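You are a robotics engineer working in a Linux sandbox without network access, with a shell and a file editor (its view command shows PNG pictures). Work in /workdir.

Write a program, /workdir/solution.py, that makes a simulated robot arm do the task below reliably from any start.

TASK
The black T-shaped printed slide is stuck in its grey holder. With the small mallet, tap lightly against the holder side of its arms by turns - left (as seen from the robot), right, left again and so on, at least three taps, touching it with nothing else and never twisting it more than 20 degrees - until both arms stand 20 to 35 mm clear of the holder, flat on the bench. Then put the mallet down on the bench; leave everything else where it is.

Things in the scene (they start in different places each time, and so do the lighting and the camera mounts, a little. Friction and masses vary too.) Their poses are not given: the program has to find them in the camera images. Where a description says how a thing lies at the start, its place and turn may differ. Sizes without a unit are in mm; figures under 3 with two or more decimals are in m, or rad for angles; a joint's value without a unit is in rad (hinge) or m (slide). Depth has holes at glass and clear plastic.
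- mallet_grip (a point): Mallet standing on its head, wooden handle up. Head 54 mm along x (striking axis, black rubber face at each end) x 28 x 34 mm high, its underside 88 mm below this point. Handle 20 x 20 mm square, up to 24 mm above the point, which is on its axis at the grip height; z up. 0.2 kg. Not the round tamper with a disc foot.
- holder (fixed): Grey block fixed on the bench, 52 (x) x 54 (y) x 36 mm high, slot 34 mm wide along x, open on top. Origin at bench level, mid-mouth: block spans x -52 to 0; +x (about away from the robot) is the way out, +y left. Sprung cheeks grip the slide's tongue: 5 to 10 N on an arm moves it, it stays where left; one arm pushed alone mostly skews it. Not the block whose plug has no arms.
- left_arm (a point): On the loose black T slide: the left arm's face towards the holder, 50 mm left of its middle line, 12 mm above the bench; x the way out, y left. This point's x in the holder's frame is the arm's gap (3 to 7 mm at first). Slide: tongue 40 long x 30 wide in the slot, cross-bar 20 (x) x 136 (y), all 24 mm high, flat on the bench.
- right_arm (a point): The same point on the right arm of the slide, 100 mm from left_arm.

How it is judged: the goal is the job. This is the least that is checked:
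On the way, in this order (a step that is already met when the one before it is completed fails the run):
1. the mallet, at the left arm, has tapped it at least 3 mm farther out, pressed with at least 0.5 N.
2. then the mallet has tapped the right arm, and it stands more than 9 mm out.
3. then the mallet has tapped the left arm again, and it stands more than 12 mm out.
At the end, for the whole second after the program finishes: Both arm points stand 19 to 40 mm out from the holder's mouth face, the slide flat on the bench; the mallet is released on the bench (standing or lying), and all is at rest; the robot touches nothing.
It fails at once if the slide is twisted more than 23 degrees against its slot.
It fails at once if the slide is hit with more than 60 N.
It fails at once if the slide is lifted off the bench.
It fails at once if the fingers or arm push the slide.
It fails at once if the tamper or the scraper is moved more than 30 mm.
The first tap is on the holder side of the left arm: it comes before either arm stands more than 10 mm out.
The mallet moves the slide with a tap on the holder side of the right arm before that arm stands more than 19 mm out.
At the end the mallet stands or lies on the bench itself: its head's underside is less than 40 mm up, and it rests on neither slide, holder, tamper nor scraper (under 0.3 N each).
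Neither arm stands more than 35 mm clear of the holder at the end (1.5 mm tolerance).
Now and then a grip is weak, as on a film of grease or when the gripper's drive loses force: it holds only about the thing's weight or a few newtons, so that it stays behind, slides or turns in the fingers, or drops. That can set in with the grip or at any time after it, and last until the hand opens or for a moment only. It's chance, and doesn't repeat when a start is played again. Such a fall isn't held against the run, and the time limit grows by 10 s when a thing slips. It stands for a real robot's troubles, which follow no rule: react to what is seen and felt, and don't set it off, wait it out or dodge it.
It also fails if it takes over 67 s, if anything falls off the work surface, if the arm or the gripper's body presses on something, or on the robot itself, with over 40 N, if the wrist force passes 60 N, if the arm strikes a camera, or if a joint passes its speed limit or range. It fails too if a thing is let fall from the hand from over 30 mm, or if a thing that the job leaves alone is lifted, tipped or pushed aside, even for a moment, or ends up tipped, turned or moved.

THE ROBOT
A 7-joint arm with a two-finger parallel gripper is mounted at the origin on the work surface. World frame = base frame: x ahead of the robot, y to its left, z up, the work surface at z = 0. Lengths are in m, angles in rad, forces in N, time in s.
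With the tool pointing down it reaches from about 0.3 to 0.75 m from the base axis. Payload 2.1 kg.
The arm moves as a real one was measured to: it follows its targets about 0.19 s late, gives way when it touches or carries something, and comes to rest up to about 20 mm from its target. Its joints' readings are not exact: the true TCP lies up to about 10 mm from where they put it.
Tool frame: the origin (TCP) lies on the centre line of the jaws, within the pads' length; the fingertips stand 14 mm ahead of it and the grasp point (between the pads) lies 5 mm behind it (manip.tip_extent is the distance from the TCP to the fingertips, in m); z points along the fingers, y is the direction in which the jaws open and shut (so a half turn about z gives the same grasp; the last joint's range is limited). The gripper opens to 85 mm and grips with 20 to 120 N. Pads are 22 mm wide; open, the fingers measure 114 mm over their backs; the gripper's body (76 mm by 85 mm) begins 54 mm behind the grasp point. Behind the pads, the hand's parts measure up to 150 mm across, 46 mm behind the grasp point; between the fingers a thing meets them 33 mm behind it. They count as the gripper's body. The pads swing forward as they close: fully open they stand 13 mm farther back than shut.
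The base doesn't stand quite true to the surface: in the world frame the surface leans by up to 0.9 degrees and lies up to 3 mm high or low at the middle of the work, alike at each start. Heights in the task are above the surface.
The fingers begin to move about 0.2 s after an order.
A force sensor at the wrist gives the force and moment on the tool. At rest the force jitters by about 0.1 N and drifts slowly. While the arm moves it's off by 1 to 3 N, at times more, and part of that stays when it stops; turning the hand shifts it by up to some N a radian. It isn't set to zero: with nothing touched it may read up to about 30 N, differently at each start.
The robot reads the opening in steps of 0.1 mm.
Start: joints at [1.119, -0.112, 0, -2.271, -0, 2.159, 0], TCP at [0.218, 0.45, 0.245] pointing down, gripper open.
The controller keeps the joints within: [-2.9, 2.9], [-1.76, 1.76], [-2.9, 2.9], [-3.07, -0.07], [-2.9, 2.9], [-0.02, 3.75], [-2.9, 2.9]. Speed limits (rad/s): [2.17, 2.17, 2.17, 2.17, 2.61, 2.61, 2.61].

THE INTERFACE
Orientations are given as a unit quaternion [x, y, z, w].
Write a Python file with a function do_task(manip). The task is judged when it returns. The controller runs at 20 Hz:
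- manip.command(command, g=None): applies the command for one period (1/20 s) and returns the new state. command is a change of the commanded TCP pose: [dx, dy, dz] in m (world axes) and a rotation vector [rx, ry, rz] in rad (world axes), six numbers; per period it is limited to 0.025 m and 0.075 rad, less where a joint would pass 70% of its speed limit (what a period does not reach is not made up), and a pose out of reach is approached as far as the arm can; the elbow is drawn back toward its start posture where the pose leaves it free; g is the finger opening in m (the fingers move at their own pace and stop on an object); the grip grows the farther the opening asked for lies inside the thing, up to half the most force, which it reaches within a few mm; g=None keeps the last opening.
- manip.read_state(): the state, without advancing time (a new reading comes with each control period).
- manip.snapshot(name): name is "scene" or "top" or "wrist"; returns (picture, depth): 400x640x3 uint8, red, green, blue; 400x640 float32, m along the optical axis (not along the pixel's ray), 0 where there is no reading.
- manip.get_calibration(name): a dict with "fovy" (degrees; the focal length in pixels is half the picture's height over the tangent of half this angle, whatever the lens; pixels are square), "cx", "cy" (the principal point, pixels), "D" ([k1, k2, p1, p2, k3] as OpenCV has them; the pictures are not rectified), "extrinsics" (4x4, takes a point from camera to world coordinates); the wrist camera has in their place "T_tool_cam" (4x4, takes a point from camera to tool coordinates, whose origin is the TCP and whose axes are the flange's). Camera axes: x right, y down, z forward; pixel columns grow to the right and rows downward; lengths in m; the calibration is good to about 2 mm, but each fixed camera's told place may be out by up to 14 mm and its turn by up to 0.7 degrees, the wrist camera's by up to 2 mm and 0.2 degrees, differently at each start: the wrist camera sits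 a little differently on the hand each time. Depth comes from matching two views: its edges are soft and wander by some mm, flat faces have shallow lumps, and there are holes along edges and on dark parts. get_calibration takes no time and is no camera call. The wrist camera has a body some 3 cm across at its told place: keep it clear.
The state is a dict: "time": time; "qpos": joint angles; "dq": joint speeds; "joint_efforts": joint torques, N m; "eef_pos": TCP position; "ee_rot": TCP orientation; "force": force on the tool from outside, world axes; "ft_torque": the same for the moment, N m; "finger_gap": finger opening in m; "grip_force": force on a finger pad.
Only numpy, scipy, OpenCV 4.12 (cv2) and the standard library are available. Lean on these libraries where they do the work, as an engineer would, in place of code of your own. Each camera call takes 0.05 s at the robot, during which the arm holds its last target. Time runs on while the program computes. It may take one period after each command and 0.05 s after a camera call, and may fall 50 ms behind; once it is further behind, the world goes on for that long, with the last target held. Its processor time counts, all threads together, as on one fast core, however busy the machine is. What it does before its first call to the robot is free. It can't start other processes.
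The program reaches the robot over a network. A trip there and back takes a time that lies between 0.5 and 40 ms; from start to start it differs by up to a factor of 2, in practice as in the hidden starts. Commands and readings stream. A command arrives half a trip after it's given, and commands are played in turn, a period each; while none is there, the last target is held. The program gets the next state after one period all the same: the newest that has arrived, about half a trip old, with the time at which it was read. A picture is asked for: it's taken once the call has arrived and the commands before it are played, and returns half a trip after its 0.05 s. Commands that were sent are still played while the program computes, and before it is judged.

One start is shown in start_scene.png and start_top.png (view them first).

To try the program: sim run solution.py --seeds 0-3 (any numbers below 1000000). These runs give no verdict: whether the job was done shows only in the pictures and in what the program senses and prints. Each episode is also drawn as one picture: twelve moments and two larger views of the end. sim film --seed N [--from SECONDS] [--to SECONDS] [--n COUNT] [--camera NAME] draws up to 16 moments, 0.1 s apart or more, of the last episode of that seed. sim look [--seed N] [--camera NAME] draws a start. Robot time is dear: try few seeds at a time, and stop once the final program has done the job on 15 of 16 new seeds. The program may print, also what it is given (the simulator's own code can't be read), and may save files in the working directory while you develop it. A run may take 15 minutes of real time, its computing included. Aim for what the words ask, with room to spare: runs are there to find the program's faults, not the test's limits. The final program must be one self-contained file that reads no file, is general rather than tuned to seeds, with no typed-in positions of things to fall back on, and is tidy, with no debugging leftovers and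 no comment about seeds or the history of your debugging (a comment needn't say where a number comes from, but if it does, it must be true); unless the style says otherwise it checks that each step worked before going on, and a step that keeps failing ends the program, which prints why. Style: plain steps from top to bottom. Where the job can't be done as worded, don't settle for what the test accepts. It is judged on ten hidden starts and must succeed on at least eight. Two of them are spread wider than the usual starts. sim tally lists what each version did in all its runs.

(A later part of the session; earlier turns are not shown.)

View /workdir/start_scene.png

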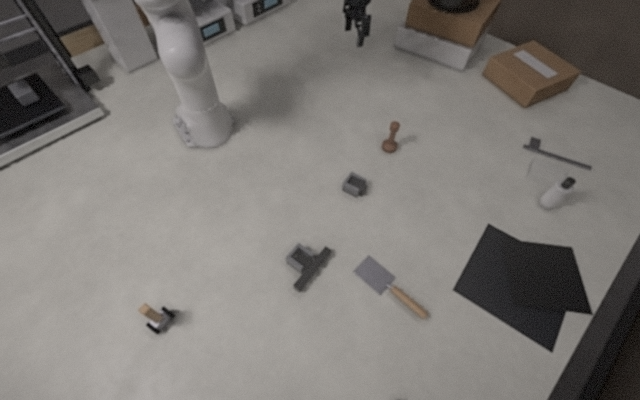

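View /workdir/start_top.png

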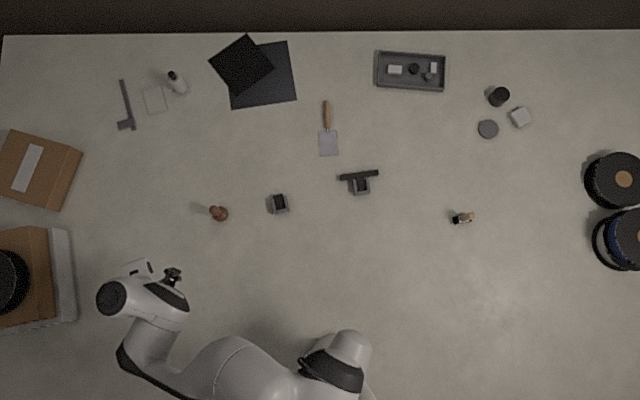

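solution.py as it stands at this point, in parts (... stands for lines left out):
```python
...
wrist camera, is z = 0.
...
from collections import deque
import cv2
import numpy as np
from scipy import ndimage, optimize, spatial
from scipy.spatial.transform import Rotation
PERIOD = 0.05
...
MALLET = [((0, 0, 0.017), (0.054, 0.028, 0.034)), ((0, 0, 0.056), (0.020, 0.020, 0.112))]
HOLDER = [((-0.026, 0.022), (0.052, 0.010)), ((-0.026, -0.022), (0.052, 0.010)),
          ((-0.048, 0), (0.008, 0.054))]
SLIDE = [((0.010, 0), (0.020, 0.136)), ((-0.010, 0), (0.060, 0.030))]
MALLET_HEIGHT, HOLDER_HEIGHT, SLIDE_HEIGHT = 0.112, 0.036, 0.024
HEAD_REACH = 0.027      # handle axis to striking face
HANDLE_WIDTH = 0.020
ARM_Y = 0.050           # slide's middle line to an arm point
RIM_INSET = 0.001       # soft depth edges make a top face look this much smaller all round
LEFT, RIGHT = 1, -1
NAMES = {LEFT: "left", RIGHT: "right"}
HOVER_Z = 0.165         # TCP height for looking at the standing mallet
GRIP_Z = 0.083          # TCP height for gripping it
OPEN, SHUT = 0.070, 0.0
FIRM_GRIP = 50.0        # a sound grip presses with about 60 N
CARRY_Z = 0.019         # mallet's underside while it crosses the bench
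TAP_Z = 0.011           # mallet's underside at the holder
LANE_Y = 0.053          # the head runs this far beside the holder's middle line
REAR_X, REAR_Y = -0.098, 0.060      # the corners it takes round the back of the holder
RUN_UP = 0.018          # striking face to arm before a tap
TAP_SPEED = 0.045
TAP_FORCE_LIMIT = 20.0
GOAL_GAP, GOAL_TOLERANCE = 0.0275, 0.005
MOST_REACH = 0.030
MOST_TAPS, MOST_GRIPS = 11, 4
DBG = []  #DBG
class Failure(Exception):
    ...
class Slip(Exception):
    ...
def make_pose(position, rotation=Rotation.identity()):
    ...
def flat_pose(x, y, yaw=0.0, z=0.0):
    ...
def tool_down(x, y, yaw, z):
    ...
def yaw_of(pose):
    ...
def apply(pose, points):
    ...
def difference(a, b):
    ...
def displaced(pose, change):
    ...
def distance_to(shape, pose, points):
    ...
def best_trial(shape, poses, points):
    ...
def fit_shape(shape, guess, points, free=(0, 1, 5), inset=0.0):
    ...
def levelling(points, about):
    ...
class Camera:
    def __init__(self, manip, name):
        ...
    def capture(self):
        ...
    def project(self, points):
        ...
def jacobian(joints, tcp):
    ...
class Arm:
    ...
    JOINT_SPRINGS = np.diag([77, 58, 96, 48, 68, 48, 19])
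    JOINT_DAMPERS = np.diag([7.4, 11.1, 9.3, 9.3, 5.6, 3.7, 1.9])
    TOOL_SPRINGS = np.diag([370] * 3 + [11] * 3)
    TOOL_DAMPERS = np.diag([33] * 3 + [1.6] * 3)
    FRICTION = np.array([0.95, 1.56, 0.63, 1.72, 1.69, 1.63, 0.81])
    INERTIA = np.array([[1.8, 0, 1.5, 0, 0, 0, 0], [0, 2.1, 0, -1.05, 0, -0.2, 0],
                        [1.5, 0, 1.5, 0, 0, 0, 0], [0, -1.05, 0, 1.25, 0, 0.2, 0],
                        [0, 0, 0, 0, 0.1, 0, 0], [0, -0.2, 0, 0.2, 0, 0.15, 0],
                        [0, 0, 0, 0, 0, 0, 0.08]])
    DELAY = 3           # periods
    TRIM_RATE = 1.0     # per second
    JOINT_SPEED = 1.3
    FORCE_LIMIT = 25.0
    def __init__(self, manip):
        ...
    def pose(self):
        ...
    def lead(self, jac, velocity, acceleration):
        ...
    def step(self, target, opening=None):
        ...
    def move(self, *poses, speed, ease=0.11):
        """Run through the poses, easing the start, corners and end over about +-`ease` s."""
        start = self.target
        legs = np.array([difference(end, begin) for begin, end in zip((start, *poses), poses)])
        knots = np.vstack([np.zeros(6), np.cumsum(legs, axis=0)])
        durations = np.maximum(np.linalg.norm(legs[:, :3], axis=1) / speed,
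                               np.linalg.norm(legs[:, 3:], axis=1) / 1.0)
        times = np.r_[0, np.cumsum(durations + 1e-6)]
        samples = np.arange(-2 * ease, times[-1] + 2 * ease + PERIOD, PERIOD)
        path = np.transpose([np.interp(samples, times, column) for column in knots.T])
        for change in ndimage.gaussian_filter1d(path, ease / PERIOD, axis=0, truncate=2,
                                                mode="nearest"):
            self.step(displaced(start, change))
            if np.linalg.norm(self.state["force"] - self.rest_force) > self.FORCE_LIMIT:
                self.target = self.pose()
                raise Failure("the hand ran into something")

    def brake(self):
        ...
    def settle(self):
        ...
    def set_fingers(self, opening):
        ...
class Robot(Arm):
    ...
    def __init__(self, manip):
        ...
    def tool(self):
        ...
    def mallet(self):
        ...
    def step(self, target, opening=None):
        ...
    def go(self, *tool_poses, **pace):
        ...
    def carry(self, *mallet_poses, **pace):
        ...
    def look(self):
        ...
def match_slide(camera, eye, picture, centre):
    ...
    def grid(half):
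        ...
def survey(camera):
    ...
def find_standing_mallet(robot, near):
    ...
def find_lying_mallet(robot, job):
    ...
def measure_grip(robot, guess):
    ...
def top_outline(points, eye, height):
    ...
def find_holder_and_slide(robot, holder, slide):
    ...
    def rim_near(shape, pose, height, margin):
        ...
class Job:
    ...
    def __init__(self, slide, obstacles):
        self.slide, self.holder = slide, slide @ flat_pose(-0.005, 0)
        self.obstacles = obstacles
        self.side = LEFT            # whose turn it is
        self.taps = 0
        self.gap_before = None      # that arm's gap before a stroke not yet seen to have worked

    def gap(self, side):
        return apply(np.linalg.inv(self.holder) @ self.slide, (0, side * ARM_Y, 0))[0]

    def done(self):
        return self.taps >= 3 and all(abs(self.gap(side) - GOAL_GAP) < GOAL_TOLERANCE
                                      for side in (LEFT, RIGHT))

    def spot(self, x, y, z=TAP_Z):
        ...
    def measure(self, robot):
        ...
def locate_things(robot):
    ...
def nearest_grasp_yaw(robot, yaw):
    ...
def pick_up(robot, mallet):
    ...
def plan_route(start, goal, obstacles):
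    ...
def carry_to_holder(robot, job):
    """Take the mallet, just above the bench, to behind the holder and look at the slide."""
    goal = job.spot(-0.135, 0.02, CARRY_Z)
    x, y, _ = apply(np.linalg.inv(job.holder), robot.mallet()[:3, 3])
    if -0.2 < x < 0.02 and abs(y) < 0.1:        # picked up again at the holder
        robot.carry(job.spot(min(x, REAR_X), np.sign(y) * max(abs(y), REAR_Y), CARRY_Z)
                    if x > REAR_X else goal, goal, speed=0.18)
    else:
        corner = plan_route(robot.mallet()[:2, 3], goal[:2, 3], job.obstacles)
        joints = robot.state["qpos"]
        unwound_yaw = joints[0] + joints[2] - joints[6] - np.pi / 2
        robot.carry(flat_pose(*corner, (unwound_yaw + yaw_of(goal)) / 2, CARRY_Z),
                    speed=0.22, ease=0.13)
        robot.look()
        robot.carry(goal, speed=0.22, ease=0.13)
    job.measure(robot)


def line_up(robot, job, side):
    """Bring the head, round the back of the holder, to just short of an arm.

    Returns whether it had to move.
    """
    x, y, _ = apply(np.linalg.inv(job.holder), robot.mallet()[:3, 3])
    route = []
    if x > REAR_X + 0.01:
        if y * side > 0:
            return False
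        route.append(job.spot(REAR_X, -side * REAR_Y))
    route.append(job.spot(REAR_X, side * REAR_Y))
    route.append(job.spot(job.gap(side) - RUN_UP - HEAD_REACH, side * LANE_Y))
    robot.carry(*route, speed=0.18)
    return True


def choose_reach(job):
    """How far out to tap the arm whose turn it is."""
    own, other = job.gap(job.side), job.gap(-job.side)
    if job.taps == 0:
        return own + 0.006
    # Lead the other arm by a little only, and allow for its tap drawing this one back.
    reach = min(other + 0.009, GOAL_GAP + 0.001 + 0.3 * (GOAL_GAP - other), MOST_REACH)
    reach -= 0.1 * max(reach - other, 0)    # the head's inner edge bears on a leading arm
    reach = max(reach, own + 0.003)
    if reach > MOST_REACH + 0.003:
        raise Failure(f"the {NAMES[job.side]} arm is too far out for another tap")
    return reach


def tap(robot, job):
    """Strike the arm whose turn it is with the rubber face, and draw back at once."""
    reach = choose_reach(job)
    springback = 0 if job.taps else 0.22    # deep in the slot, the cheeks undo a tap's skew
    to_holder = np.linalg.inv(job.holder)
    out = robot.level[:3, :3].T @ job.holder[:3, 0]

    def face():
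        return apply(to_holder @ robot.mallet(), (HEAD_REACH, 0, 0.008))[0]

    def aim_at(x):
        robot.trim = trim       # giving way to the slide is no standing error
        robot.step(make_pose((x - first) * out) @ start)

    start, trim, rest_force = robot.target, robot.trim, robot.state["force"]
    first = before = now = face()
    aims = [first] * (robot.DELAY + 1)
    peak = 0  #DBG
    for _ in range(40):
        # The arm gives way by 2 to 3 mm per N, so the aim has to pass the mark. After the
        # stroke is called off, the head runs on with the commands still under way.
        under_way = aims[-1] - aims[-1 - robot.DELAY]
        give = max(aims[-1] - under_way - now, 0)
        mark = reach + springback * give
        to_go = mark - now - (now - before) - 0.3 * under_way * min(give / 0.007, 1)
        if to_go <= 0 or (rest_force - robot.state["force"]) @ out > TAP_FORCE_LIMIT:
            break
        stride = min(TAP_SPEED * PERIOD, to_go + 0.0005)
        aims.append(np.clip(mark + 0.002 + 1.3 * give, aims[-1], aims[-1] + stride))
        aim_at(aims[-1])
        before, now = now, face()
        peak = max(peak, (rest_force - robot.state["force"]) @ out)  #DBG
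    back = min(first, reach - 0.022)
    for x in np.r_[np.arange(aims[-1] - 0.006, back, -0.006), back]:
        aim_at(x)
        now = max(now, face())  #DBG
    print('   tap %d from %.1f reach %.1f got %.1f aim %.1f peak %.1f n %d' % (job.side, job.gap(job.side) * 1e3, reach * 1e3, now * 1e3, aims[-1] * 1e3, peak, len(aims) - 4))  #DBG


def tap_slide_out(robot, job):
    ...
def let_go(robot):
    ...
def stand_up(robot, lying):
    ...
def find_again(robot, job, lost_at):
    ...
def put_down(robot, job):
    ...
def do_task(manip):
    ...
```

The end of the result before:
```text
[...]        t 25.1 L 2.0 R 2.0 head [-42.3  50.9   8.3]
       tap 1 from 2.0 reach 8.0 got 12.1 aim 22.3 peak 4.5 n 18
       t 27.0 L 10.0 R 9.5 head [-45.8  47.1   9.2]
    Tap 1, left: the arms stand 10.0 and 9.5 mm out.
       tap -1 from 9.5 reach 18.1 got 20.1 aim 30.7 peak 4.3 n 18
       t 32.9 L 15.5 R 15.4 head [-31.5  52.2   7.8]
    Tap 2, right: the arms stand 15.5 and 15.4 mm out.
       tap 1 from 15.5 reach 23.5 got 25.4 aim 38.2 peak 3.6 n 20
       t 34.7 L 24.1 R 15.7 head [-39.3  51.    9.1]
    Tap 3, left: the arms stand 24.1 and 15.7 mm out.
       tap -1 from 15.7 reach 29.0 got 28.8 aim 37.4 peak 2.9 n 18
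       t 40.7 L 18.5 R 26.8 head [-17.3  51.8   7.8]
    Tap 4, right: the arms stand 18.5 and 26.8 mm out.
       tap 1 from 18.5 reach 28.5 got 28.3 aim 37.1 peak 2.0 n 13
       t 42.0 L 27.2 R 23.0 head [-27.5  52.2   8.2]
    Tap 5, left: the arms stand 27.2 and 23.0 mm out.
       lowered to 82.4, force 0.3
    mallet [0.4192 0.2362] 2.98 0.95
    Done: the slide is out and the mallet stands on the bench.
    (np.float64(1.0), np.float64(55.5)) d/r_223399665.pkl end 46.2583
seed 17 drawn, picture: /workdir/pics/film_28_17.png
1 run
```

```bash
cd /workdir; python3 - <<'E'
s=open('solution.py').read()
s=s.replace("return own + 0.006","return own + 0.0048")
a=s.index("    goal = job.spot(-0.135");b=s.index("def line_up")
s=s[:a]+'''    joints = robot.state["qpos"]
    unwound_yaw = joints[0] + joints[2] - joints[6] - np.pi / 2
    x, y = job.locate(robot.mallet())
    if REAR_X < x < 0.02 and abs(y) < 0.1:      # picked up again beside the holder: back out
        rear = job.spot(REAR_X, np.sign(y) * REAR_Y)
        robot.carry(flat_pose(*rear[:2, 3], yaw_of(robot.mallet()), CARRY_Z), speed=0.18)
    goal = job.spot(-0.135, 0.02, CARRY_Z)
    corner = plan_route(robot.mallet()[:2, 3], goal[:2, 3], job.obstacles)
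    robot.carry(flat_pose(*corner, (unwound_yaw + yaw_of(goal)) / 2, CARRY_Z), speed=0.22, ease=0.13)
    robot.look()
    robot.carry(goal, speed=0.22, ease=0.13)
    job.measure(robot)


'''+s[b:]
s=s.replace("    x, y, _ = apply(np.linalg.inv(job.holder), robot.mallet()[:3, 3])\n","    x, y = job.locate(robot.mallet())\n")
s=s.replace('''    def gap(self, side):
        return apply(np.linalg.inv(self.holder) @ self.slide, (0, side * ARM_Y, 0))[0]
''','''    def locate(self, pose, point=(0, 0, 0)):
        """x and y, in the holder's frame, of a point on a thing at `pose`."""
        return apply(np.linalg.inv(self.holder) @ pose, point)[:2]

    def gap(self, side):
        return self.locate(self.slide, (0, side * ARM_Y, 0))[0]
''')
s=s.replace("    to_holder = np.linalg.inv(job.holder)\n","").replace("apply(to_holder @ robot.mallet(), (HEAD_REACH, 0, 0.008))[0]","job.locate(robot.mallet(), (HEAD_REACH, 0, 0.008))[0]")
s=s.replace('''        for change in ndimage.gaussian_filter1d(path, ease / PERIOD, axis=0, truncate=2,
                                                mode="nearest"):
            self.step(displaced(start, change))
            if np.linalg.norm(self.state["force"] - self.rest_force) > self.FORCE_LIMIT:
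                self.target = self.pose()
''','''        path = ndimage.gaussian_filter1d(path, ease / PERIOD, axis=0, truncate=2, mode="nearest")
        for change in path:
            forces = [self.state["force"]]
            self.step(displaced(start, change))
            forces.append(self.state["force"])
            if np.linalg.norm(forces - self.rest_force, axis=1).min() > self.FORCE_LIMIT:
                self.target, self.velocity = self.pose(), np.zeros(6)
                self.step(self.target)
''')
open('dbg_solution.py','w').write(s)
open('solution.py','w').write(''.join(l for l in s.splitlines(True) if '#DBG' not in l))
E
(cat dbg_solution.py; cat <<'E'
_s=survey
def survey(c):
    a,p,o=_s(c); return a,(p[1:] if c.name=='top' else p),o
def do_task(manip):
    r=Robot(manip); j,m=locate_things(r); print(m[:2,3], j.slide[:2,3], r.state['time'])
E
) > fb.py; sim run fb.py --seeds 18-19; cat solution.py
```

```text
seed 18: ran (9.07 s, 0.46 s of it while the program computed)
  peaks (forces smoothed over 0.04 s; joint_speed as a share of its limit): {'wrist_N': 1.45, 'joint_speed': 0.3}
  printed:
    mallet [ 0.46956339 -0.34261114] 1.18 0.5
    Looking elsewhere: the thing under the hand is not shaped like the mallet.
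    mallet [0.50267488 0.34144033] 2.54 0.96
    [0.50267488 0.34144033] [ 0.58720839 -0.06530268] 7.7667
seed 19: ran (9.01 s, 0.58 s of it while the program computed)
  peaks (forces smoothed over 0.04 s; joint_speed as a share of its limit): {'wrist_N': 1.46, 'joint_speed': 0.29}
  printed:
    mallet [ 0.47775524 -0.37136921] 0.33 0.51
    Looking elsewhere: the thing under the hand is not shaped like the mallet.
    mallet [0.37926984 0.29091287] 1.87 0.96
    [0.37926984 0.29091287] [ 0.56763552 -0.10425516] 7.6917
seed 18 drawn, picture: /workdir/pics/film_30_18.png
seed 19 drawn, picture: /workdir/pics/film_30_19.png
2 run
"""Tap the T slide out of its holder with the mallet, left and right by turns.

Lengths are in m, angles in rad, forces in N. Poses are 4x4 matrices in the "bench
frame": the robot's world frame, levelled so that the bench, as last seen by the
wrist camera, is z = 0.
"""
from collections import deque

import cv2
import numpy as np
from scipy import ndimage, optimize, spatial
from scipy.spatial.transform import Rotation

PERIOD = 0.05

# Shapes, as boxes (centre, size). The mallet's origin is the middle of its underside,
# the holder's the middle of its mouth, the slide's midway between the two arm points.
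MALLET = [((0, 0, 0.017), (0.054, 0.028, 0.034)), ((0, 0, 0.056), (0.020, 0.020, 0.112))]
HOLDER = [((-0.026, 0.022), (0.052, 0.010)), ((-0.026, -0.022), (0.052, 0.010)),
          ((-0.048, 0), (0.008, 0.054))]
SLIDE = [((0.010, 0), (0.020, 0.136)), ((-0.010, 0), (0.060, 0.030))]
MALLET_HEIGHT, HOLDER_HEIGHT, SLIDE_HEIGHT = 0.112, 0.036, 0.024
HEAD_REACH = 0.027      # handle axis to striking face
HANDLE_WIDTH = 0.020
ARM_Y = 0.050           # slide's middle line to an arm point
RIM_INSET = 0.001       # soft depth edges make a top face look this much smaller all round
LEFT, RIGHT = 1, -1
NAMES = {LEFT: "left", RIGHT: "right"}

HOVER_Z = 0.165         # TCP height for looking at the standing mallet
GRIP_Z = 0.083          # TCP height for gripping it
OPEN, SHUT = 0.070, 0.0
FIRM_GRIP = 50.0        # a sound grip presses with about 60 N
CARRY_Z = 0.019         # mallet's underside while it crosses the bench
TAP_Z = 0.011           # mallet's underside at the holder
LANE_Y = 0.053          # the head runs this far beside the holder's middle line
REAR_X, REAR_Y = -0.098, 0.060      # the corners it takes round the back of the holder
RUN_UP = 0.018          # striking face to arm before a tap
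TAP_SPEED = 0.045
TAP_FORCE_LIMIT = 20.0
GOAL_GAP, GOAL_TOLERANCE = 0.0275, 0.005
MOST_REACH = 0.030
MOST_TAPS, MOST_GRIPS = 11, 4


class Failure(Exception):
    """A step did not work."""


class Slip(Exception):
    """The mallet has moved in the fingers or left them."""


# ------------------------------------------------------------------ geometry

def make_pose(position, rotation=Rotation.identity()):
    pose = np.eye(4)
    pose[:3, :3] = rotation.as_matrix()
    pose[:3, 3] = position
    return pose


def flat_pose(x, y, yaw=0.0, z=0.0):
    return make_pose((x, y, z), Rotation.from_euler("z", yaw))


def tool_down(x, y, yaw, z):
    return flat_pose(x, y, yaw, z) @ np.diag([1.0, -1.0, -1.0, 1.0])


def yaw_of(pose):
    return np.arctan2(pose[1, 0], pose[0, 0])


def apply(pose, points):
    return np.asarray(points) @ pose[:3, :3].T + pose[:3, 3]


def difference(a, b):
    """The shift and rotation vector that lead from pose b to pose a."""
    turn = Rotation.from_matrix(a[:3, :3] @ b[:3, :3].T)
    return np.r_[a[:3, 3] - b[:3, 3], turn.as_rotvec()]


def displaced(pose, change):
    """The inverse of difference()."""
    turn = Rotation.from_rotvec(change[3:]) * Rotation.from_matrix(pose[:3, :3])
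    return make_pose(pose[:3, 3] + change[:3], turn)


def distance_to(shape, pose, points):
    """Signed distance of points from a shape (2D or 3D boxes) standing at a pose."""
    local = (points - pose[:3, 3]) @ pose[:3, :3]
    distances = []
    for centre, size in shape:
        excess = np.abs(local[..., :len(size)] - centre) - np.divide(size, 2)
        distances.append(np.linalg.norm(np.maximum(excess, 0), axis=-1)
                         + np.minimum(excess.max(axis=-1), 0))
    return np.min(distances, axis=0)


def best_trial(shape, poses, points):
    """Of several poses of a shape, the one whose surface the points lie closest to."""
    points = points[::len(points) // 150 + 1]
    return min(poses, key=lambda pose: np.minimum(
        np.abs(distance_to(shape, pose, points)), 0.005).sum())


def fit_shape(shape, guess, points, free=(0, 1, 5), inset=0.0):
    """Lay a shape's surface on points, varying the `free` ones of x, y, z, rx, ry, rz.

    Returns the pose and the share of the points that lie within 2 mm of the surface.
    """
    if len(points) < 40:
        return guess, 0.0
    points = points[::len(points) // 400 + 1]
    axes = np.diag([1, 1, 1, 20, 20, 20])[list(free)]
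    values = np.zeros(len(free))
    for scale in (0.004, 0.0015):
        values = optimize.least_squares(
            lambda v: distance_to(shape, displaced(guess, v @ axes), points) + inset, values,
            loss="cauchy", f_scale=scale, x_scale=0.005, max_nfev=12, ftol=1e-3).x
    pose = displaced(guess, values @ axes)
    return pose, np.mean(np.abs(distance_to(shape, pose, points) + inset) < 0.002)


def levelling(points, about):
    """The transform that brings the bench among `points` to z = 0, pivoting at `about`."""
    design = np.c_[points[:, :2] - about, np.ones(len(points))]
    height = points[:, 2] - np.median(points[:, 2])
    for band in (0.015, 0.008, 0.004):
        on_bench = np.abs(height) < band
        plane = np.linalg.lstsq(design[on_bench], points[on_bench, 2], rcond=None)[0]
        height = points[:, 2] - design @ plane
    tilt = Rotation.from_rotvec([-plane[1], plane[0], 0])
    return make_pose((*about, 0), tilt) @ make_pose((-about[0], -about[1], -plane[2]))


# ---------------------------------------------------------------------- robot

class Camera:
    def __init__(self, manip, name):
        self.manip, self.name = manip, name
        calibration = manip.get_calibration(name)
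        self.mount = np.array(calibration["T_tool_cam" if name == "wrist" else "extrinsics"])
        focal = 200 / np.tan(np.radians(calibration["fovy"]) / 2)
        self.matrix = np.array([[focal, 0, calibration["cx"]],
                                [0, focal, calibration["cy"]], [0, 0, 1]])
        self.distortion = np.array(calibration["D"], float)
        pixels = np.dstack(np.meshgrid(np.arange(640.0), np.arange(400.0)))
        rays = cv2.undistortPoints(pixels.reshape(-1, 1, 2), self.matrix, self.distortion)
        self.rays = np.dstack([rays.reshape(400, 640, 2), np.ones((400, 640))])

    def capture(self):
        """The picture, and a point in camera coordinates per pixel (NaN: no reading)."""
        picture, depth = self.manip.snapshot(self.name)
        return picture, self.rays * np.where(depth > 0, depth, np.nan)[..., None]

    def project(self, points):
        pixels, _ = cv2.projectPoints(points.reshape(-1, 3), np.zeros(3), np.zeros(3),
                                      self.matrix, self.distortion)
        return pixels.reshape(*points.shape[:-1], 2).astype(np.float32)


def jacobian(joints, tcp):
    """TCP motion per joint motion, from the arm's modified Denavit-Hartenberg table."""
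    table = [(0, 0.333, 0), (0, 0, -1), (0, 0.316, 1), (0.0825, 0, 1),
             (-0.0825, 0.384, -1), (0, 0, 1), (0.088, 0, 1)]
    frame, frames = np.eye(4), []
    for (a, d, twist), angle in zip(table, joints):
        cos, sin, flat = np.cos(angle), np.sin(angle), 1 - abs(twist)
        frame = frame @ [[cos, -sin, 0, a], [sin * flat, cos * flat, -twist, -twist * d],
                         [sin * twist, cos * twist, flat, flat * d], [0, 0, 0, 1]]
        frames.append(frame)
    axes, origins = np.array(frames)[:, :3, 2], np.array(frames)[:, :3, 3]
    return np.hstack([np.cross(axes, tcp - origins), axes]).T


class Arm:
    """Moves the tool in the world frame, making up for the arm's give and friction."""

    # The arm as joint and tool springs behind a delay, fitted to its recorded motion.
    JOINT_SPRINGS = np.diag([77, 58, 96, 48, 68, 48, 19])
    JOINT_DAMPERS = np.diag([7.4, 11.1, 9.3, 9.3, 5.6, 3.7, 1.9])
    TOOL_SPRINGS = np.diag([370] * 3 + [11] * 3)
    TOOL_DAMPERS = np.diag([33] * 3 + [1.6] * 3)
    FRICTION = np.array([0.95, 1.56, 0.63, 1.72, 1.69, 1.63, 0.81])
    INERTIA = np.array([[1.8, 0, 1.5, 0, 0, 0, 0], [0, 2.1, 0, -1.05, 0, -0.2, 0],
                        [1.5, 0, 1.5, 0, 0, 0, 0], [0, -1.05, 0, 1.25, 0, 0.2, 0],
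                        [0, 0, 0, 0, 0.1, 0, 0], [0, -0.2, 0, 0.2, 0, 0.15, 0],
                        [0, 0, 0, 0, 0, 0, 0.08]])
    DELAY = 3           # periods
    TRIM_RATE = 1.0     # per second
    JOINT_SPEED = 1.3
    FORCE_LIMIT = 25.0

    def __init__(self, manip):
        self.manip = manip
        self.state = manip.read_state()
        self.target = self.sent = self.pose()
        self.history = deque([self.target] * (self.DELAY + 1), self.DELAY + 1)
        self.velocity, self.trim = np.zeros(6), np.zeros(6)
        self.rest_force = np.array(self.state["force"])

    def pose(self):
        return make_pose(self.state["eef_pos"], Rotation.from_quat(self.state["ee_rot"]))

    def lead(self, jac, velocity, acceleration):
        """How far the command must run ahead of the target for the arm to keep up."""
        inverse = np.linalg.pinv(jac)
        speeds = inverse @ velocity
        torques = (self.INERTIA @ inverse @ acceleration
                   + self.JOINT_DAMPERS @ speeds + jac.T @ self.TOOL_DAMPERS @ velocity
                   + 0.9 * self.FRICTION * np.tanh(speeds / 0.01))
        return jac @ np.linalg.solve(self.JOINT_SPRINGS + jac.T @ self.TOOL_SPRINGS @ jac, torques)

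    def step(self, target, opening=None):
        """Send one period's command."""
        limit = np.array([0.004] * 3 + [0.016] * 3)
        error = np.clip(difference(self.history[0], self.pose()), -limit, limit)
        self.trim = np.clip(self.trim + self.TRIM_RATE * PERIOD * error, -5 * limit, 5 * limit)
        velocity = difference(target, self.target) / PERIOD
        jac = jacobian(self.state["qpos"], self.state["eef_pos"])
        lead = self.lead(jac, velocity, (velocity - self.velocity) / PERIOD)
        command = difference(displaced(target, self.trim + lead), self.sent)
        # Stay inside the controller's own limits, as what it cuts off would be lost.
        command /= max(1, np.linalg.norm(command[:3]) / 0.024, np.linalg.norm(command[3:]) / 0.072,
                       np.abs(np.linalg.pinv(jac) @ command).max() / (self.JOINT_SPEED * PERIOD))
        self.state = self.manip.command(command, opening)
        self.sent, self.target, self.velocity = displaced(self.sent, command), target, velocity
        self.history.append(target)

    def move(self, *poses, speed, ease=0.11):
        """Run through the poses, easing the start, corners and end over about +-`ease` s."""
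        start = self.target
        legs = np.array([difference(end, begin) for begin, end in zip((start, *poses), poses)])
        knots = np.vstack([np.zeros(6), np.cumsum(legs, axis=0)])
        durations = np.maximum(np.linalg.norm(legs[:, :3], axis=1) / speed,
                               np.linalg.norm(legs[:, 3:], axis=1) / 1.0)
        times = np.r_[0, np.cumsum(durations + 1e-6)]
        samples = np.arange(-2 * ease, times[-1] + 2 * ease + PERIOD, PERIOD)
        path = np.transpose([np.interp(samples, times, column) for column in knots.T])
        path = ndimage.gaussian_filter1d(path, ease / PERIOD, axis=0, truncate=2, mode="nearest")
        for change in path:
            forces = [self.state["force"]]
            self.step(displaced(start, change))
            forces.append(self.state["force"])
            if np.linalg.norm(forces - self.rest_force, axis=1).min() > self.FORCE_LIMIT:
                self.target, self.velocity = self.pose(), np.zeros(6)
                self.step(self.target)
                raise Failure("the hand ran into something")

    def brake(self):
        """Slow down from whatever motion was under way."""
        velocity = self.velocity
        for share in (0.75, 0.5, 0.25, 0.0):
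            self.step(displaced(self.target, share * PERIOD * velocity))

    def settle(self):
        """Hold the target until the tool has come to rest, for 1 s at most."""
        for count in range(20):
            before = self.state["eef_pos"]
            self.step(self.target)
            if count >= self.DELAY and np.linalg.norm(self.state["eef_pos"] - before) < 0.0004:
                return

    def set_fingers(self, opening):
        """Open or shut the fingers and wait until they have stopped."""
        for count in range(40):
            before = self.state["finger_gap"]
            self.step(self.target, opening)
            if count >= 7 and abs(self.state["finger_gap"] - before) < 0.0002:
                return


class Robot(Arm):
    """The arm with its wrist camera and, once gripped, the mallet, in the bench frame.

    While it holds the mallet, every period and every look checks the grip and may raise Slip.
    """

    def __init__(self, manip):
        self.camera = Camera(manip, "wrist")
        super().__init__(manip)
        self.level = np.eye(4)      # world frame to bench frame
        self.grip = None            # the mallet's pose in the tool frame
        self.depth = None           # the latest wrist depth picture
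        self.head_depth = None      # that picture just after gripping, NaN off the head

    def tool(self):
        return self.level @ self.pose()

    def mallet(self):
        return self.tool() @ self.grip

    def step(self, target, opening=None):
        super().step(target, opening)
        gap, force = self.state["finger_gap"], self.state["grip_force"]
        if self.grip is not None and (abs(gap - HANDLE_WIDTH) > 0.003 or force < FIRM_GRIP):
            raise Slip(f"the fingers are {gap * 1000:.0f} mm apart and press with {force:.0f} N")

    def go(self, *tool_poses, **pace):
        self.move(*[np.linalg.inv(self.level) @ pose for pose in tool_poses], **pace)

    def carry(self, *mallet_poses, **pace):
        self.go(*[pose @ np.linalg.inv(self.grip) for pose in mallet_poses], **pace)

    def look(self):
        """Come to rest and level the bench frame anew; returns a point per pixel."""
        self.settle()
        _, points = self.camera.capture()
        self.state, self.depth = self.manip.read_state(), points[..., 2]
        sparse = apply(self.pose() @ self.camera.mount, points[::8, ::8].reshape(-1, 3))
< truncated lines 331-450 >
...028) < 0.01), iterations=2)
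    robot.head_depth = np.where(head, robot.depth, np.nan)
    robot.grip = np.linalg.inv(robot.tool()) @ flat_pose(*pose[:2, 3], yaw_of(guess))


def top_outline(points, eye, height):
    """Points on the rim of the level faces at `height`, where they fall off (not where hidden)."""
    z = points[..., 2]
    top = np.abs(z - height) < 0.003
    top = cv2.morphologyEx(top.astype(np.uint8), cv2.MORPH_CLOSE, np.ones((3, 3), np.uint8))
    top = cv2.morphologyEx(top, cv2.MORPH_OPEN, np.ones((7, 7), np.uint8))
    lower = cv2.dilate((z < height - 0.003).astype(np.uint8), np.ones((3, 3), np.uint8))
    rim = points[(top & lower).astype(bool) & np.isfinite(z)]
    return eye + (rim - eye) * ((height - eye[2]) / (rim[:, 2:] - eye[2]))


def find_holder_and_slide(robot, holder, slide):
    """Refine both poses with the wrist camera."""
    points = robot.look()
    eye = (robot.tool() @ robot.camera.mount)[:3, 3]

    def rim_near(shape, pose, height, margin):
        rim = top_outline(points, eye, height)
        off_mallet = distance_to(MALLET, robot.mallet(), rim) > 0.005
        return rim[off_mallet & (distance_to(shape, pose, rim) < margin)]

    rim = rim_near(HOLDER, holder, HOLDER_HEIGHT, 0.04)
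    if len(rim) < 100:
        raise Failure("the holder is not in view")
    shifts = np.mgrid[-0.036:0.037:0.004, -0.036:0.037:0.004, 0:1].reshape(3, -1).T
    misfit = np.abs(distance_to(HOLDER, holder, rim[::len(rim) // 60] - shifts[:, None]))
    guess = make_pose(shifts[np.minimum(misfit, 0.005).sum(axis=1).argmin()]) @ holder
    found, holder_share = fit_shape(HOLDER, guess, rim, inset=RIM_INSET)

    guess = found @ np.linalg.inv(holder) @ slide
    rim = rim_near(SLIDE, guess, SLIDE_HEIGHT, 0.025)
    rim = rim[distance_to(HOLDER, found, rim) > 0.004]
    if len(rim) < 100:
        raise Failure("the slide is not in view")
    trials = [guess @ flat_pose(x, 0, yaw) for x in np.arange(-0.003, 0.019, 0.003)
              for yaw in np.arange(-0.24, 0.25, 0.06)]
    slide, slide_share = fit_shape(SLIDE, best_trial(SLIDE, trials, rim), rim, inset=RIM_INSET)
    if min(holder_share, slide_share) < 0.65:
        raise Failure("holder and slide do not match their shapes")
    return found, slide


class Job:
    """What is known of the scene, and how far the tapping has got."""

    def __init__(self, slide, obstacles):
        self.slide, self.holder = slide, slide @ flat_pose(-0.005, 0)
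        self.obstacles = obstacles
        self.side = LEFT            # whose turn it is
        self.taps = 0
        self.gap_before = None      # that arm's gap before a stroke not yet seen to have worked

    def locate(self, pose, point=(0, 0, 0)):
        """x and y, in the holder's frame, of a point on a thing at `pose`."""
        return apply(np.linalg.inv(self.holder) @ pose, point)[:2]

    def gap(self, side):
        return self.locate(self.slide, (0, side * ARM_Y, 0))[0]

    def done(self):
        return self.taps >= 3 and all(abs(self.gap(side) - GOAL_GAP) < GOAL_TOLERANCE
                                      for side in (LEFT, RIGHT))

    def spot(self, x, y, z=TAP_Z):
        """A pose for the mallet, given in the holder's frame."""
        return self.holder @ flat_pose(x, y, z=z)

    def measure(self, robot):
        """Look at the slide; the turn passes to the other arm once a tap has moved it."""
        try:
            self.holder, self.slide = find_holder_and_slide(robot, self.holder, self.slide)
        except Failure as failure:
            print(f"Looking again: {failure}.")
            self.holder, self.slide = find_holder_and_slide(robot, self.holder, self.slide)
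        needed = 0.001 if self.taps else 0.003
        if self.gap_before is not None and self.gap(self.side) - self.gap_before > needed:
            self.taps += 1
            print(f"Tap {self.taps}, {NAMES[self.side]}: the arms stand "
                  f"{self.gap(LEFT) * 1000:.1f} and {self.gap(RIGHT) * 1000:.1f} mm out.")
            self.side, self.gap_before = -self.side, None


# ---------------------------------------------------------------------- steps

def locate_things(robot):
    """Find the slide roughly, and the mallet exactly with the hand hovering over it."""
    for name in ("top", "scene"):
        try:
            slide, places, obstacles = survey(Camera(robot.manip, name))
        except Failure as failure:
            print(f"Looking elsewhere: {failure}.")
            continue
        for place in places:
            here = robot.tool()
            bearing = np.arctan2(place[1], place[0])
            yaw = bearing + 1.0     # leaves the last joint a quarter turn either way
            midway = flat_pose(0, 0, (np.arctan2(here[1, 3], here[0, 3]) + bearing) / 2)
            robot.go(tool_down(*apply(midway, (0.47, 0, 0))[:2], (yaw_of(here) + yaw) / 2, 0.21),
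                     tool_down(*place, yaw, HOVER_Z), speed=0.35, ease=0.2)
            try:
                mallet = find_standing_mallet(robot, place)
            except Failure as failure:
                print(f"Looking elsewhere: {failure}.")
                continue
            # The close look also tells how far off the fixed camera is.
            shift = mallet[:2, 3] - place
            obstacles = obstacles[np.linalg.norm(obstacles - place, axis=1) > 0.07]
            return Job(flat_pose(*shift) @ slide, obstacles + shift), mallet
    raise Failure("the slide and the mallet were not both found")


def nearest_grasp_yaw(robot, yaw):
    """`yaw` or its opposite: the nearer one that leaves the last joint well in range."""
    now = yaw_of(robot.tool())
    turn = (yaw - now + np.pi / 2) % np.pi - np.pi / 2
    last_joint = robot.state["qpos"][6] - turn
    return now + turn + (np.sign(last_joint) * np.pi if abs(last_joint) > 2.65 else 0)


def pick_up(robot, mallet):
    """Grip the handle with the jaws along the striking axis, so that taps load the pads' faces."""
    yaw = nearest_grasp_yaw(robot, yaw_of(mallet) + np.pi / 2)
    robot.step(robot.target, OPEN)
    robot.go(tool_down(*mallet[:2, 3], yaw, HOVER_Z - 0.02), speed=0.15)
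    place = find_standing_mallet(robot, mallet[:2, 3])[:2, 3]
    robot.go(tool_down(*place, yaw, GRIP_Z), speed=0.12)
    robot.settle()
    robot.set_fingers(SHUT)
    measure_grip(robot, flat_pose(*robot.tool()[:2, 3], yaw_of(robot.tool()) - np.pi / 2))
    robot.carry(flat_pose(*place, yaw_of(robot.mallet()), CARRY_Z), speed=0.1)
    robot.look()


def plan_route(start, goal, obstacles):
    """The corner of a short route of two similar legs that keeps clear of the obstacles."""
    corners = np.mgrid[0.3:0.7:0.02, -0.5:0.5:0.03].reshape(2, -1).T
    corners = np.vstack([(start + goal) / 2, corners])
    share = np.linspace(0, 1, 15)[:, None, None]
    routes = np.vstack([start + share * (corners - start), corners + share * (goal - corners)])
    clearance = np.minimum(spatial.cKDTree(obstacles).query(routes, distance_upper_bound=0.08)[0],
                           np.linalg.norm(routes, axis=2) - 0.25)
    steps = np.linalg.norm(np.diff(routes, axis=0), axis=2)
    cost = (steps * (1 + 1000 * np.maximum(0.075 - clearance[1:], 0))).sum(axis=0)
    return corners[(cost + 3 * steps.max(axis=0)).argmin()]


def carry_to_holder(robot, job):
    """Take the mallet, just above the bench, to behind the holder and look at the slide."""
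    joints = robot.state["qpos"]
    unwound_yaw = joints[0] + joints[2] - joints[6] - np.pi / 2
    x, y = job.locate(robot.mallet())
    if REAR_X < x < 0.02 and abs(y) < 0.1:      # picked up again beside the holder: back out
        rear = job.spot(REAR_X, np.sign(y) * REAR_Y)
        robot.carry(flat_pose(*rear[:2, 3], yaw_of(robot.mallet()), CARRY_Z), speed=0.18)
    goal = job.spot(-0.135, 0.02, CARRY_Z)
    corner = plan_route(robot.mallet()[:2, 3], goal[:2, 3], job.obstacles)
    robot.carry(flat_pose(*corner, (unwound_yaw + yaw_of(goal)) / 2, CARRY_Z), speed=0.22, ease=0.13)
    robot.look()
    robot.carry(goal, speed=0.22, ease=0.13)
    job.measure(robot)


def line_up(robot, job, side):
    """Bring the head, round the back of the holder, to just short of an arm.

    Returns whether it had to move.
    """
    x, y = job.locate(robot.mallet())
    route = []
    if x > REAR_X + 0.01:
        if y * side > 0:
            return False
        route.append(job.spot(REAR_X, -side * REAR_Y))
    route.append(job.spot(REAR_X, side * REAR_Y))
    route.append(job.spot(job.gap(side) - RUN_UP - HEAD_REACH, side * LANE_Y))
    robot.carry(*route, speed=0.18)
    return True


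def choose_reach(job):
    """How far out to tap the arm whose turn it is."""
    own, other = job.gap(job.side), job.gap(-job.side)
    if job.taps == 0:
        return own + 0.0048
    # Lead the other arm by a little only, and allow for its tap drawing this one back.
    reach = min(other + 0.009, GOAL_GAP + 0.001 + 0.3 * (GOAL_GAP - other), MOST_REACH)
    reach -= 0.1 * max(reach - other, 0)    # the head's inner edge bears on a leading arm
    reach = max(reach, own + 0.003)
    if reach > MOST_REACH + 0.003:
        raise Failure(f"the {NAMES[job.side]} arm is too far out for another tap")
    return reach


def tap(robot, job):
    """Strike the arm whose turn it is with the rubber face, and draw back at once."""
    reach = choose_reach(job)
    springback = 0 if job.taps else 0.22    # deep in the slot, the cheeks undo a tap's skew
    out = robot.level[:3, :3].T @ job.holder[:3, 0]

    def face():
        return job.locate(robot.mallet(), (HEAD_REACH, 0, 0.008))[0]

    def aim_at(x):
        robot.trim = trim       # giving way to the slide is no standing error
        robot.step(make_pose((x - first) * out) @ start)

    start, trim, rest_force = robot.target, robot.trim, robot.state["force"]
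    first = before = now = face()
    aims = [first] * (robot.DELAY + 1)
    for _ in range(40):
        # The arm gives way by 2 to 3 mm per N, so the aim has to pass the mark. After the
        # stroke is called off, the head runs on with the commands still under way.
        under_way = aims[-1] - aims[-1 - robot.DELAY]
        give = max(aims[-1] - under_way - now, 0)
        mark = reach + springback * give
        to_go = mark - now - (now - before) - 0.3 * under_way * min(give / 0.007, 1)
        if to_go <= 0 or (rest_force - robot.state["force"]) @ out > TAP_FORCE_LIMIT:
            break
        stride = min(TAP_SPEED * PERIOD, to_go + 0.0005)
        aims.append(np.clip(mark + 0.002 + 1.3 * give, aims[-1], aims[-1] + stride))
        aim_at(aims[-1])
        before, now = now, face()
    back = min(first, reach - 0.022)
    for x in np.r_[np.arange(aims[-1] - 0.006, back, -0.006), back]:
        aim_at(x)


def tap_slide_out(robot, job):
    """Tap by turns. The camera sits right of the hand, so only the left lane shows the slide."""
    misses = 0
    while not job.done():
        side, taps = job.side, job.taps
        if misses >= 3 or taps >= MOST_TAPS:
            raise Failure("the taps do not bring the slide out")
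        if line_up(robot, job, side):
            if side == LEFT:
                job.measure(robot)
            else:
                robot.look()
        if job.gap_before is None:
            job.gap_before = job.gap(side)
        tap(robot, job)
        line_up(robot, job, LEFT)
        job.measure(robot)
        misses = misses + 1 if job.taps == taps else 0


def let_go(robot):
    """Lower the mallet until the bench bears it, open the hand and rise clear."""
    standing_z = GRIP_Z if robot.grip is None else (robot.tool() - robot.mallet())[2, 3]
    robot.grip = None
    robot.brake()
    robot.settle()
    if robot.state["finger_gap"] > HANDLE_WIDTH / 2:
        rest_force = robot.state["force"][2]
        for _ in range(50):
            if robot.state["force"][2] - rest_force > 3 or robot.tool()[2, 3] < standing_z + 0.001:
                break
            robot.step(make_pose((0, 0, -0.0007)) @ robot.target)
        robot.set_fingers(OPEN)
    here = robot.tool()
    robot.go(tool_down(*here[:2, 3], yaw_of(here), HOVER_Z), speed=0.18)
    if robot.state["finger_gap"] < OPEN - 0.005:
        robot.set_fingers(OPEN)


def stand_up(robot, lying):
    """Take the lying mallet with the hand tilted 45 degrees, and turn it onto its head."""
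    along = lying[:3, 2] * (1, 1, 0) / np.linalg.norm(lying[:2, 2])
    across = np.cross(along, (0, 0, 1))     # turning about this raises the handle
    yaw = nearest_grasp_yaw(robot, np.arctan2(along[1], along[0]))
    x, y, z = apply(lying, (0, 0, GRIP_Z))
    grasp = displaced(tool_down(x, y, yaw, max(z - 0.003, 0.021)), np.r_[0, 0, 0, -across * np.pi / 4])
    robot.go(tool_down(x, y, yaw, HOVER_Z), speed=0.25)
    robot.step(robot.target, 0.05)
    robot.go(grasp @ make_pose((0, 0, -0.06)), speed=0.2)
    robot.go(grasp, speed=0.12)
    robot.settle()
    robot.set_fingers(SHUT)
    robot.grip = np.linalg.inv(robot.tool()) @ lying
    spot = apply(lying, (0, 0, 0.017))[:2]
    upright = flat_pose(*spot, yaw_of(displaced(lying, np.r_[0, 0, 0, across * np.pi / 2])))
    robot.carry(make_pose((0, 0, 0.05)) @ lying, speed=0.2)
    robot.carry(make_pose((0, 0, 0.05)) @ upright, speed=0.2)
    robot.carry(make_pose((0, 0, 0.008)) @ upright, speed=0.12)
    let_go(robot)
    return spot


def find_again(robot, job, lost_at):
    """Find the mallet after a slip, and stand it up if it has fallen over."""
    try:
        return find_standing_mallet(robot, lost_at)
    except Failure:
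        robot.go(tool_down(*lost_at, yaw_of(robot.tool()), HOVER_Z + 0.07), speed=0.25)
        lying = find_lying_mallet(robot, job)
    print("The mallet has fallen over: standing it up.")
    return find_standing_mallet(robot, stand_up(robot, lying))


def put_down(robot, job):
    """Stand the mallet on the bench behind the holder."""
    robot.carry(job.spot(REAR_X - 0.02, REAR_Y, 0.007), speed=0.18)
    robot.look()
    let_go(robot)
    find_standing_mallet(robot, robot.tool()[:2, 3])


def do_task(manip):
    robot = Robot(manip)
    try:
        job, mallet = locate_things(robot)
        lost_at = None
        for _ in range(MOST_GRIPS):
            try:
                if lost_at is not None:
                    mallet = find_again(robot, job, lost_at)
                pick_up(robot, mallet)
                carry_to_holder(robot, job)
                tap_slide_out(robot, job)
                put_down(robot, job)
                print("Done: the slide is out and the mallet stands on the bench.")
                return
            except Slip as slip:
                print(f"Taking a new grip at {robot.state['time']:.1f} s: {slip}.")
                lost_at = robot.tool()[:2, 3]
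                let_go(robot)
        raise Failure("the mallet keeps slipping")
    except Failure as failure:
        print(f"Stopped: {failure}.")
        if robot.grip is not None:
            let_go(robot)
```

```bash
cd /workdir; python3 - <<'E'
s=open('solution.py').read()
s=s.replace("    # The arm as joint and tool springs behind a delay, fitted to its recorded motion.\n","    # The arm as joint and tool springs behind a delay. Springs, dampers and friction are\n    # fitted to its recorded motion; the inertia is an estimate for its working posture.\n")
s=s.replace("    JOINT_SPEED = 1.3\n","    JOINT_SPEED = 1.3   # rad/s\n")
s=s.replace('''    robot.carry(flat_pose(*corner, (unwound_yaw + yaw_of(goal)) / 2, CARRY_Z), speed=0.22, ease=0.13)
''','''    halfway = flat_pose(*corner, (unwound_yaw + yaw_of(goal)) / 2, CARRY_Z)
    robot.carry(halfway, speed=0.22, ease=0.13)
''')
s=s.replace('''    grasp = displaced(tool_down(x, y, yaw, max(z - 0.003, 0.021)), np.r_[0, 0, 0, -across * np.pi / 4])
''','''    grasp = displaced(tool_down(x, y, yaw, max(z - 0.003, 0.021)),
                      np.r_[0, 0, 0, -across * np.pi / 4])
''')
s=s.replace('''    if job.taps == 0:
        return own + 0.0048
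''','''    if job.taps == 0:
        return own + FIRST_TAP
''').replace("MOST_REACH = 0.030\n","FIRST_TAP = 0.0048      # how far the first tap is to move the left arm\nMOST_REACH = 0.030      # no tap aims farther out, unless its arm is nearly there already\n")
s=s.replace('''def do_task(manip):
''','''def do_task(manip):
    """Find the things, grip, tap, put down; after a slip, take the mallet anew and go on."""
''')
open('solution.py','w').write(s)
E
awk 'length>100' solution.py; grep -n "DBG\|seed" solution.py; sim run solution.py --seeds 100-107
```

```text
seed 100: ran (46.03 s, 0.59 s of it while the program computed)
  peaks (forces smoothed over 0.04 s; joint_speed as a share of its limit): {'wrist_N': 7.58, 'joint_speed': 0.42}
  printed:
    Tap 1, left: the arms stand 8.8 and 9.5 mm out.
    Tap 2, right: the arms stand 13.3 and 11.9 mm out.
    Tap 3, left: the arms stand 16.9 and 12.6 mm out.
    Tap 4, right: the arms stand 12.8 and 22.3 mm out.
    Tap 5, left: the arms stand 30.1 and 19.7 mm out.
    Tap 6, right: the arms stand 26.1 and 26.7 mm out.
    Done: the slide is out and the mallet stands on the bench.
seed 101: ran (44.31 s, 0.57 s of it while the program computed)
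  peaks (forces smoothed over 0.04 s; joint_speed as a share of its limit): {'wrist_N': 8.16, 'joint_speed': 0.5}
  printed:
    Taking a new grip at 9.7 s: the fingers are 20 mm apart and press with 21 N.
    Tap 1, left: the arms stand 7.5 and 8.2 mm out.
    Tap 2, right: the arms stand 13.4 and 12.9 mm out.
    Tap 3, left: the arms stand 20.4 and 12.5 mm out.
    Tap 4, right: the arms stand 17.4 and 30.4 mm out.
    Tap 5, left: the arms stand 26.8 and 25.8 mm out.
    Done: the slide is out and the mallet stands on the bench.
seed 102: ran (42.33 s, 0.53 s of it while the program computed)
  peaks (forces smoothed over 0.04 s; joint_speed as a share of its limit): {'wrist_N': 7.81, 'joint_speed': 0.49}
  printed:
    Taking a new grip at 7.0 s: the fingers are 20 mm apart and press with 32 N.
    Tap 1, left: the arms stand 10.7 and 11.2 mm out.
    Tap 2, right: the arms stand 16.0 and 16.7 mm out.
    Tap 3, left: the arms stand 26.4 and 16.9 mm out.
    Tap 4, right: the arms stand 20.7 and 27.3 mm out.
    Tap 5, left: the arms stand 27.0 and 24.3 mm out.
    Done: the slide is out and the mallet stands on the bench.
seed 103: ran (34.75 s, 0.42 s of it while the program computed)
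  peaks (forces smoothed over 0.04 s; joint_speed as a share of its limit): {'wrist_N': 7.63, 'joint_speed': 0.33}
  printed:
    Tap 1, left: the arms stand 8.2 and 8.1 mm out.
    Tap 2, right: the arms stand 15.5 and 16.1 mm out.
    Tap 3, left: the arms stand 24.2 and 16.0 mm out.
    Tap 4, right: the arms stand 17.8 and 28.8 mm out.
    Tap 5, left: the arms stand 27.3 and 23.6 mm out.
    Done: the slide is out and the mallet stands on the bench.
seed 104: ran (40.47 s, 0.74 s of it while the program computed)
  peaks (forces smoothed over 0.04 s; joint_speed as a share of its limit): {'wrist_N': 6.04, 'joint_speed': 0.43}
  printed:
    Tap 1, left: the arms stand 14.5 and 15.1 mm out.
    Tap 2, right: the arms stand 14.5 and 21.4 mm out.
    Tap 3, left: the arms stand 30.6 and 18.5 mm out.
    Tap 4, right: the arms stand 26.2 and 27.3 mm out.
    Done: the slide is out and the mallet stands on the bench.
seed 105: ran (57.45 s, 0.73 s of it while the program computed)
  peaks (forces smoothed over 0.04 s; joint_speed as a share of its limit): {'wrist_N': 7.92, 'joint_speed': 0.47}
  printed:
    Taking a new grip at 12.6 s: the fingers are 20 mm apart and press with 27 N.
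    Tap 1, left: the arms stand 7.5 and 7.0 mm out.
    Tap 2, right: the arms stand 9.6 and 10.4 mm out.
    Tap 3, left: the arms stand 13.8 and 14.6 mm out.
    Tap 4, right: the arms stand 14.3 and 17.1 mm out.
    Tap 5, left: the arms stand 23.0 and 14.5 mm out.
    Tap 6, right: the arms stand 15.8 and 26.9 mm out.
    Tap 7, left: the arms stand 26.2 and 21.5 mm out.
    Tap 8, right: the arms stand 24.2 and 25.9 mm out.
    Done: the slide is out and the mallet stands on the bench.
seed 106: ran (41.88 s, 0.57 s of it while the program computed)
  peaks (forces smoothed over 0.04 s; joint_speed as a share of its limit): {'wrist_N': 7.22, 'joint_speed': 0.48}
  printed:
    Taking a new grip at 7.3 s: the fingers are 20 mm apart and press with 23 N.
    Tap 1, left: the arms stand 9.4 and 9.9 mm out.
    Tap 2, right: the arms stand 15.1 and 15.1 mm out.
    Tap 3, left: the arms stand 22.5 and 14.2 mm out.
    Tap 4, right: the arms stand 19.2 and 30.0 mm out.
    Tap 5, left: the arms stand 27.6 and 26.0 mm out.
    Done: the slide is out and the mallet stands on the bench.
seed 107: ran (37.85 s, 0.83 s of it while the program computed)
  peaks (forces smoothed over 0.04 s; joint_speed as a share of its limit): {'wrist_N': 9.78, 'joint_speed': 0.36}
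  printed:
    Tap 1, left: the arms stand 11.4 and 11.6 mm out.
    Tap 2, right: the arms stand 11.5 and 19.6 mm out.
    Tap 3, left: the arms stand 29.0 and 19.3 mm out.
    Tap 4, right: the arms stand 25.5 and 26.7 mm out.
    Done: the slide is out and the mallet stands on the bench.
seed 100 drawn, picture: /workdir/pics/film_38_100.png
seed 101 drawn, picture: /workdir/pics/film_38_101.png
seed 102 drawn, picture: /workdir/pics/film_38_102.png
seed 103 drawn, picture: /workdir/pics/film_38_103.png
seed 104 drawn, picture: /workdir/pics/film_38_104.png
seed 105 drawn, picture: /workdir/pics/film_38_105.png
seed 106 drawn, picture: /workdir/pics/film_38_106.png
seed 107 drawn, picture: /workdir/pics/film_38_107.png
8 run
```

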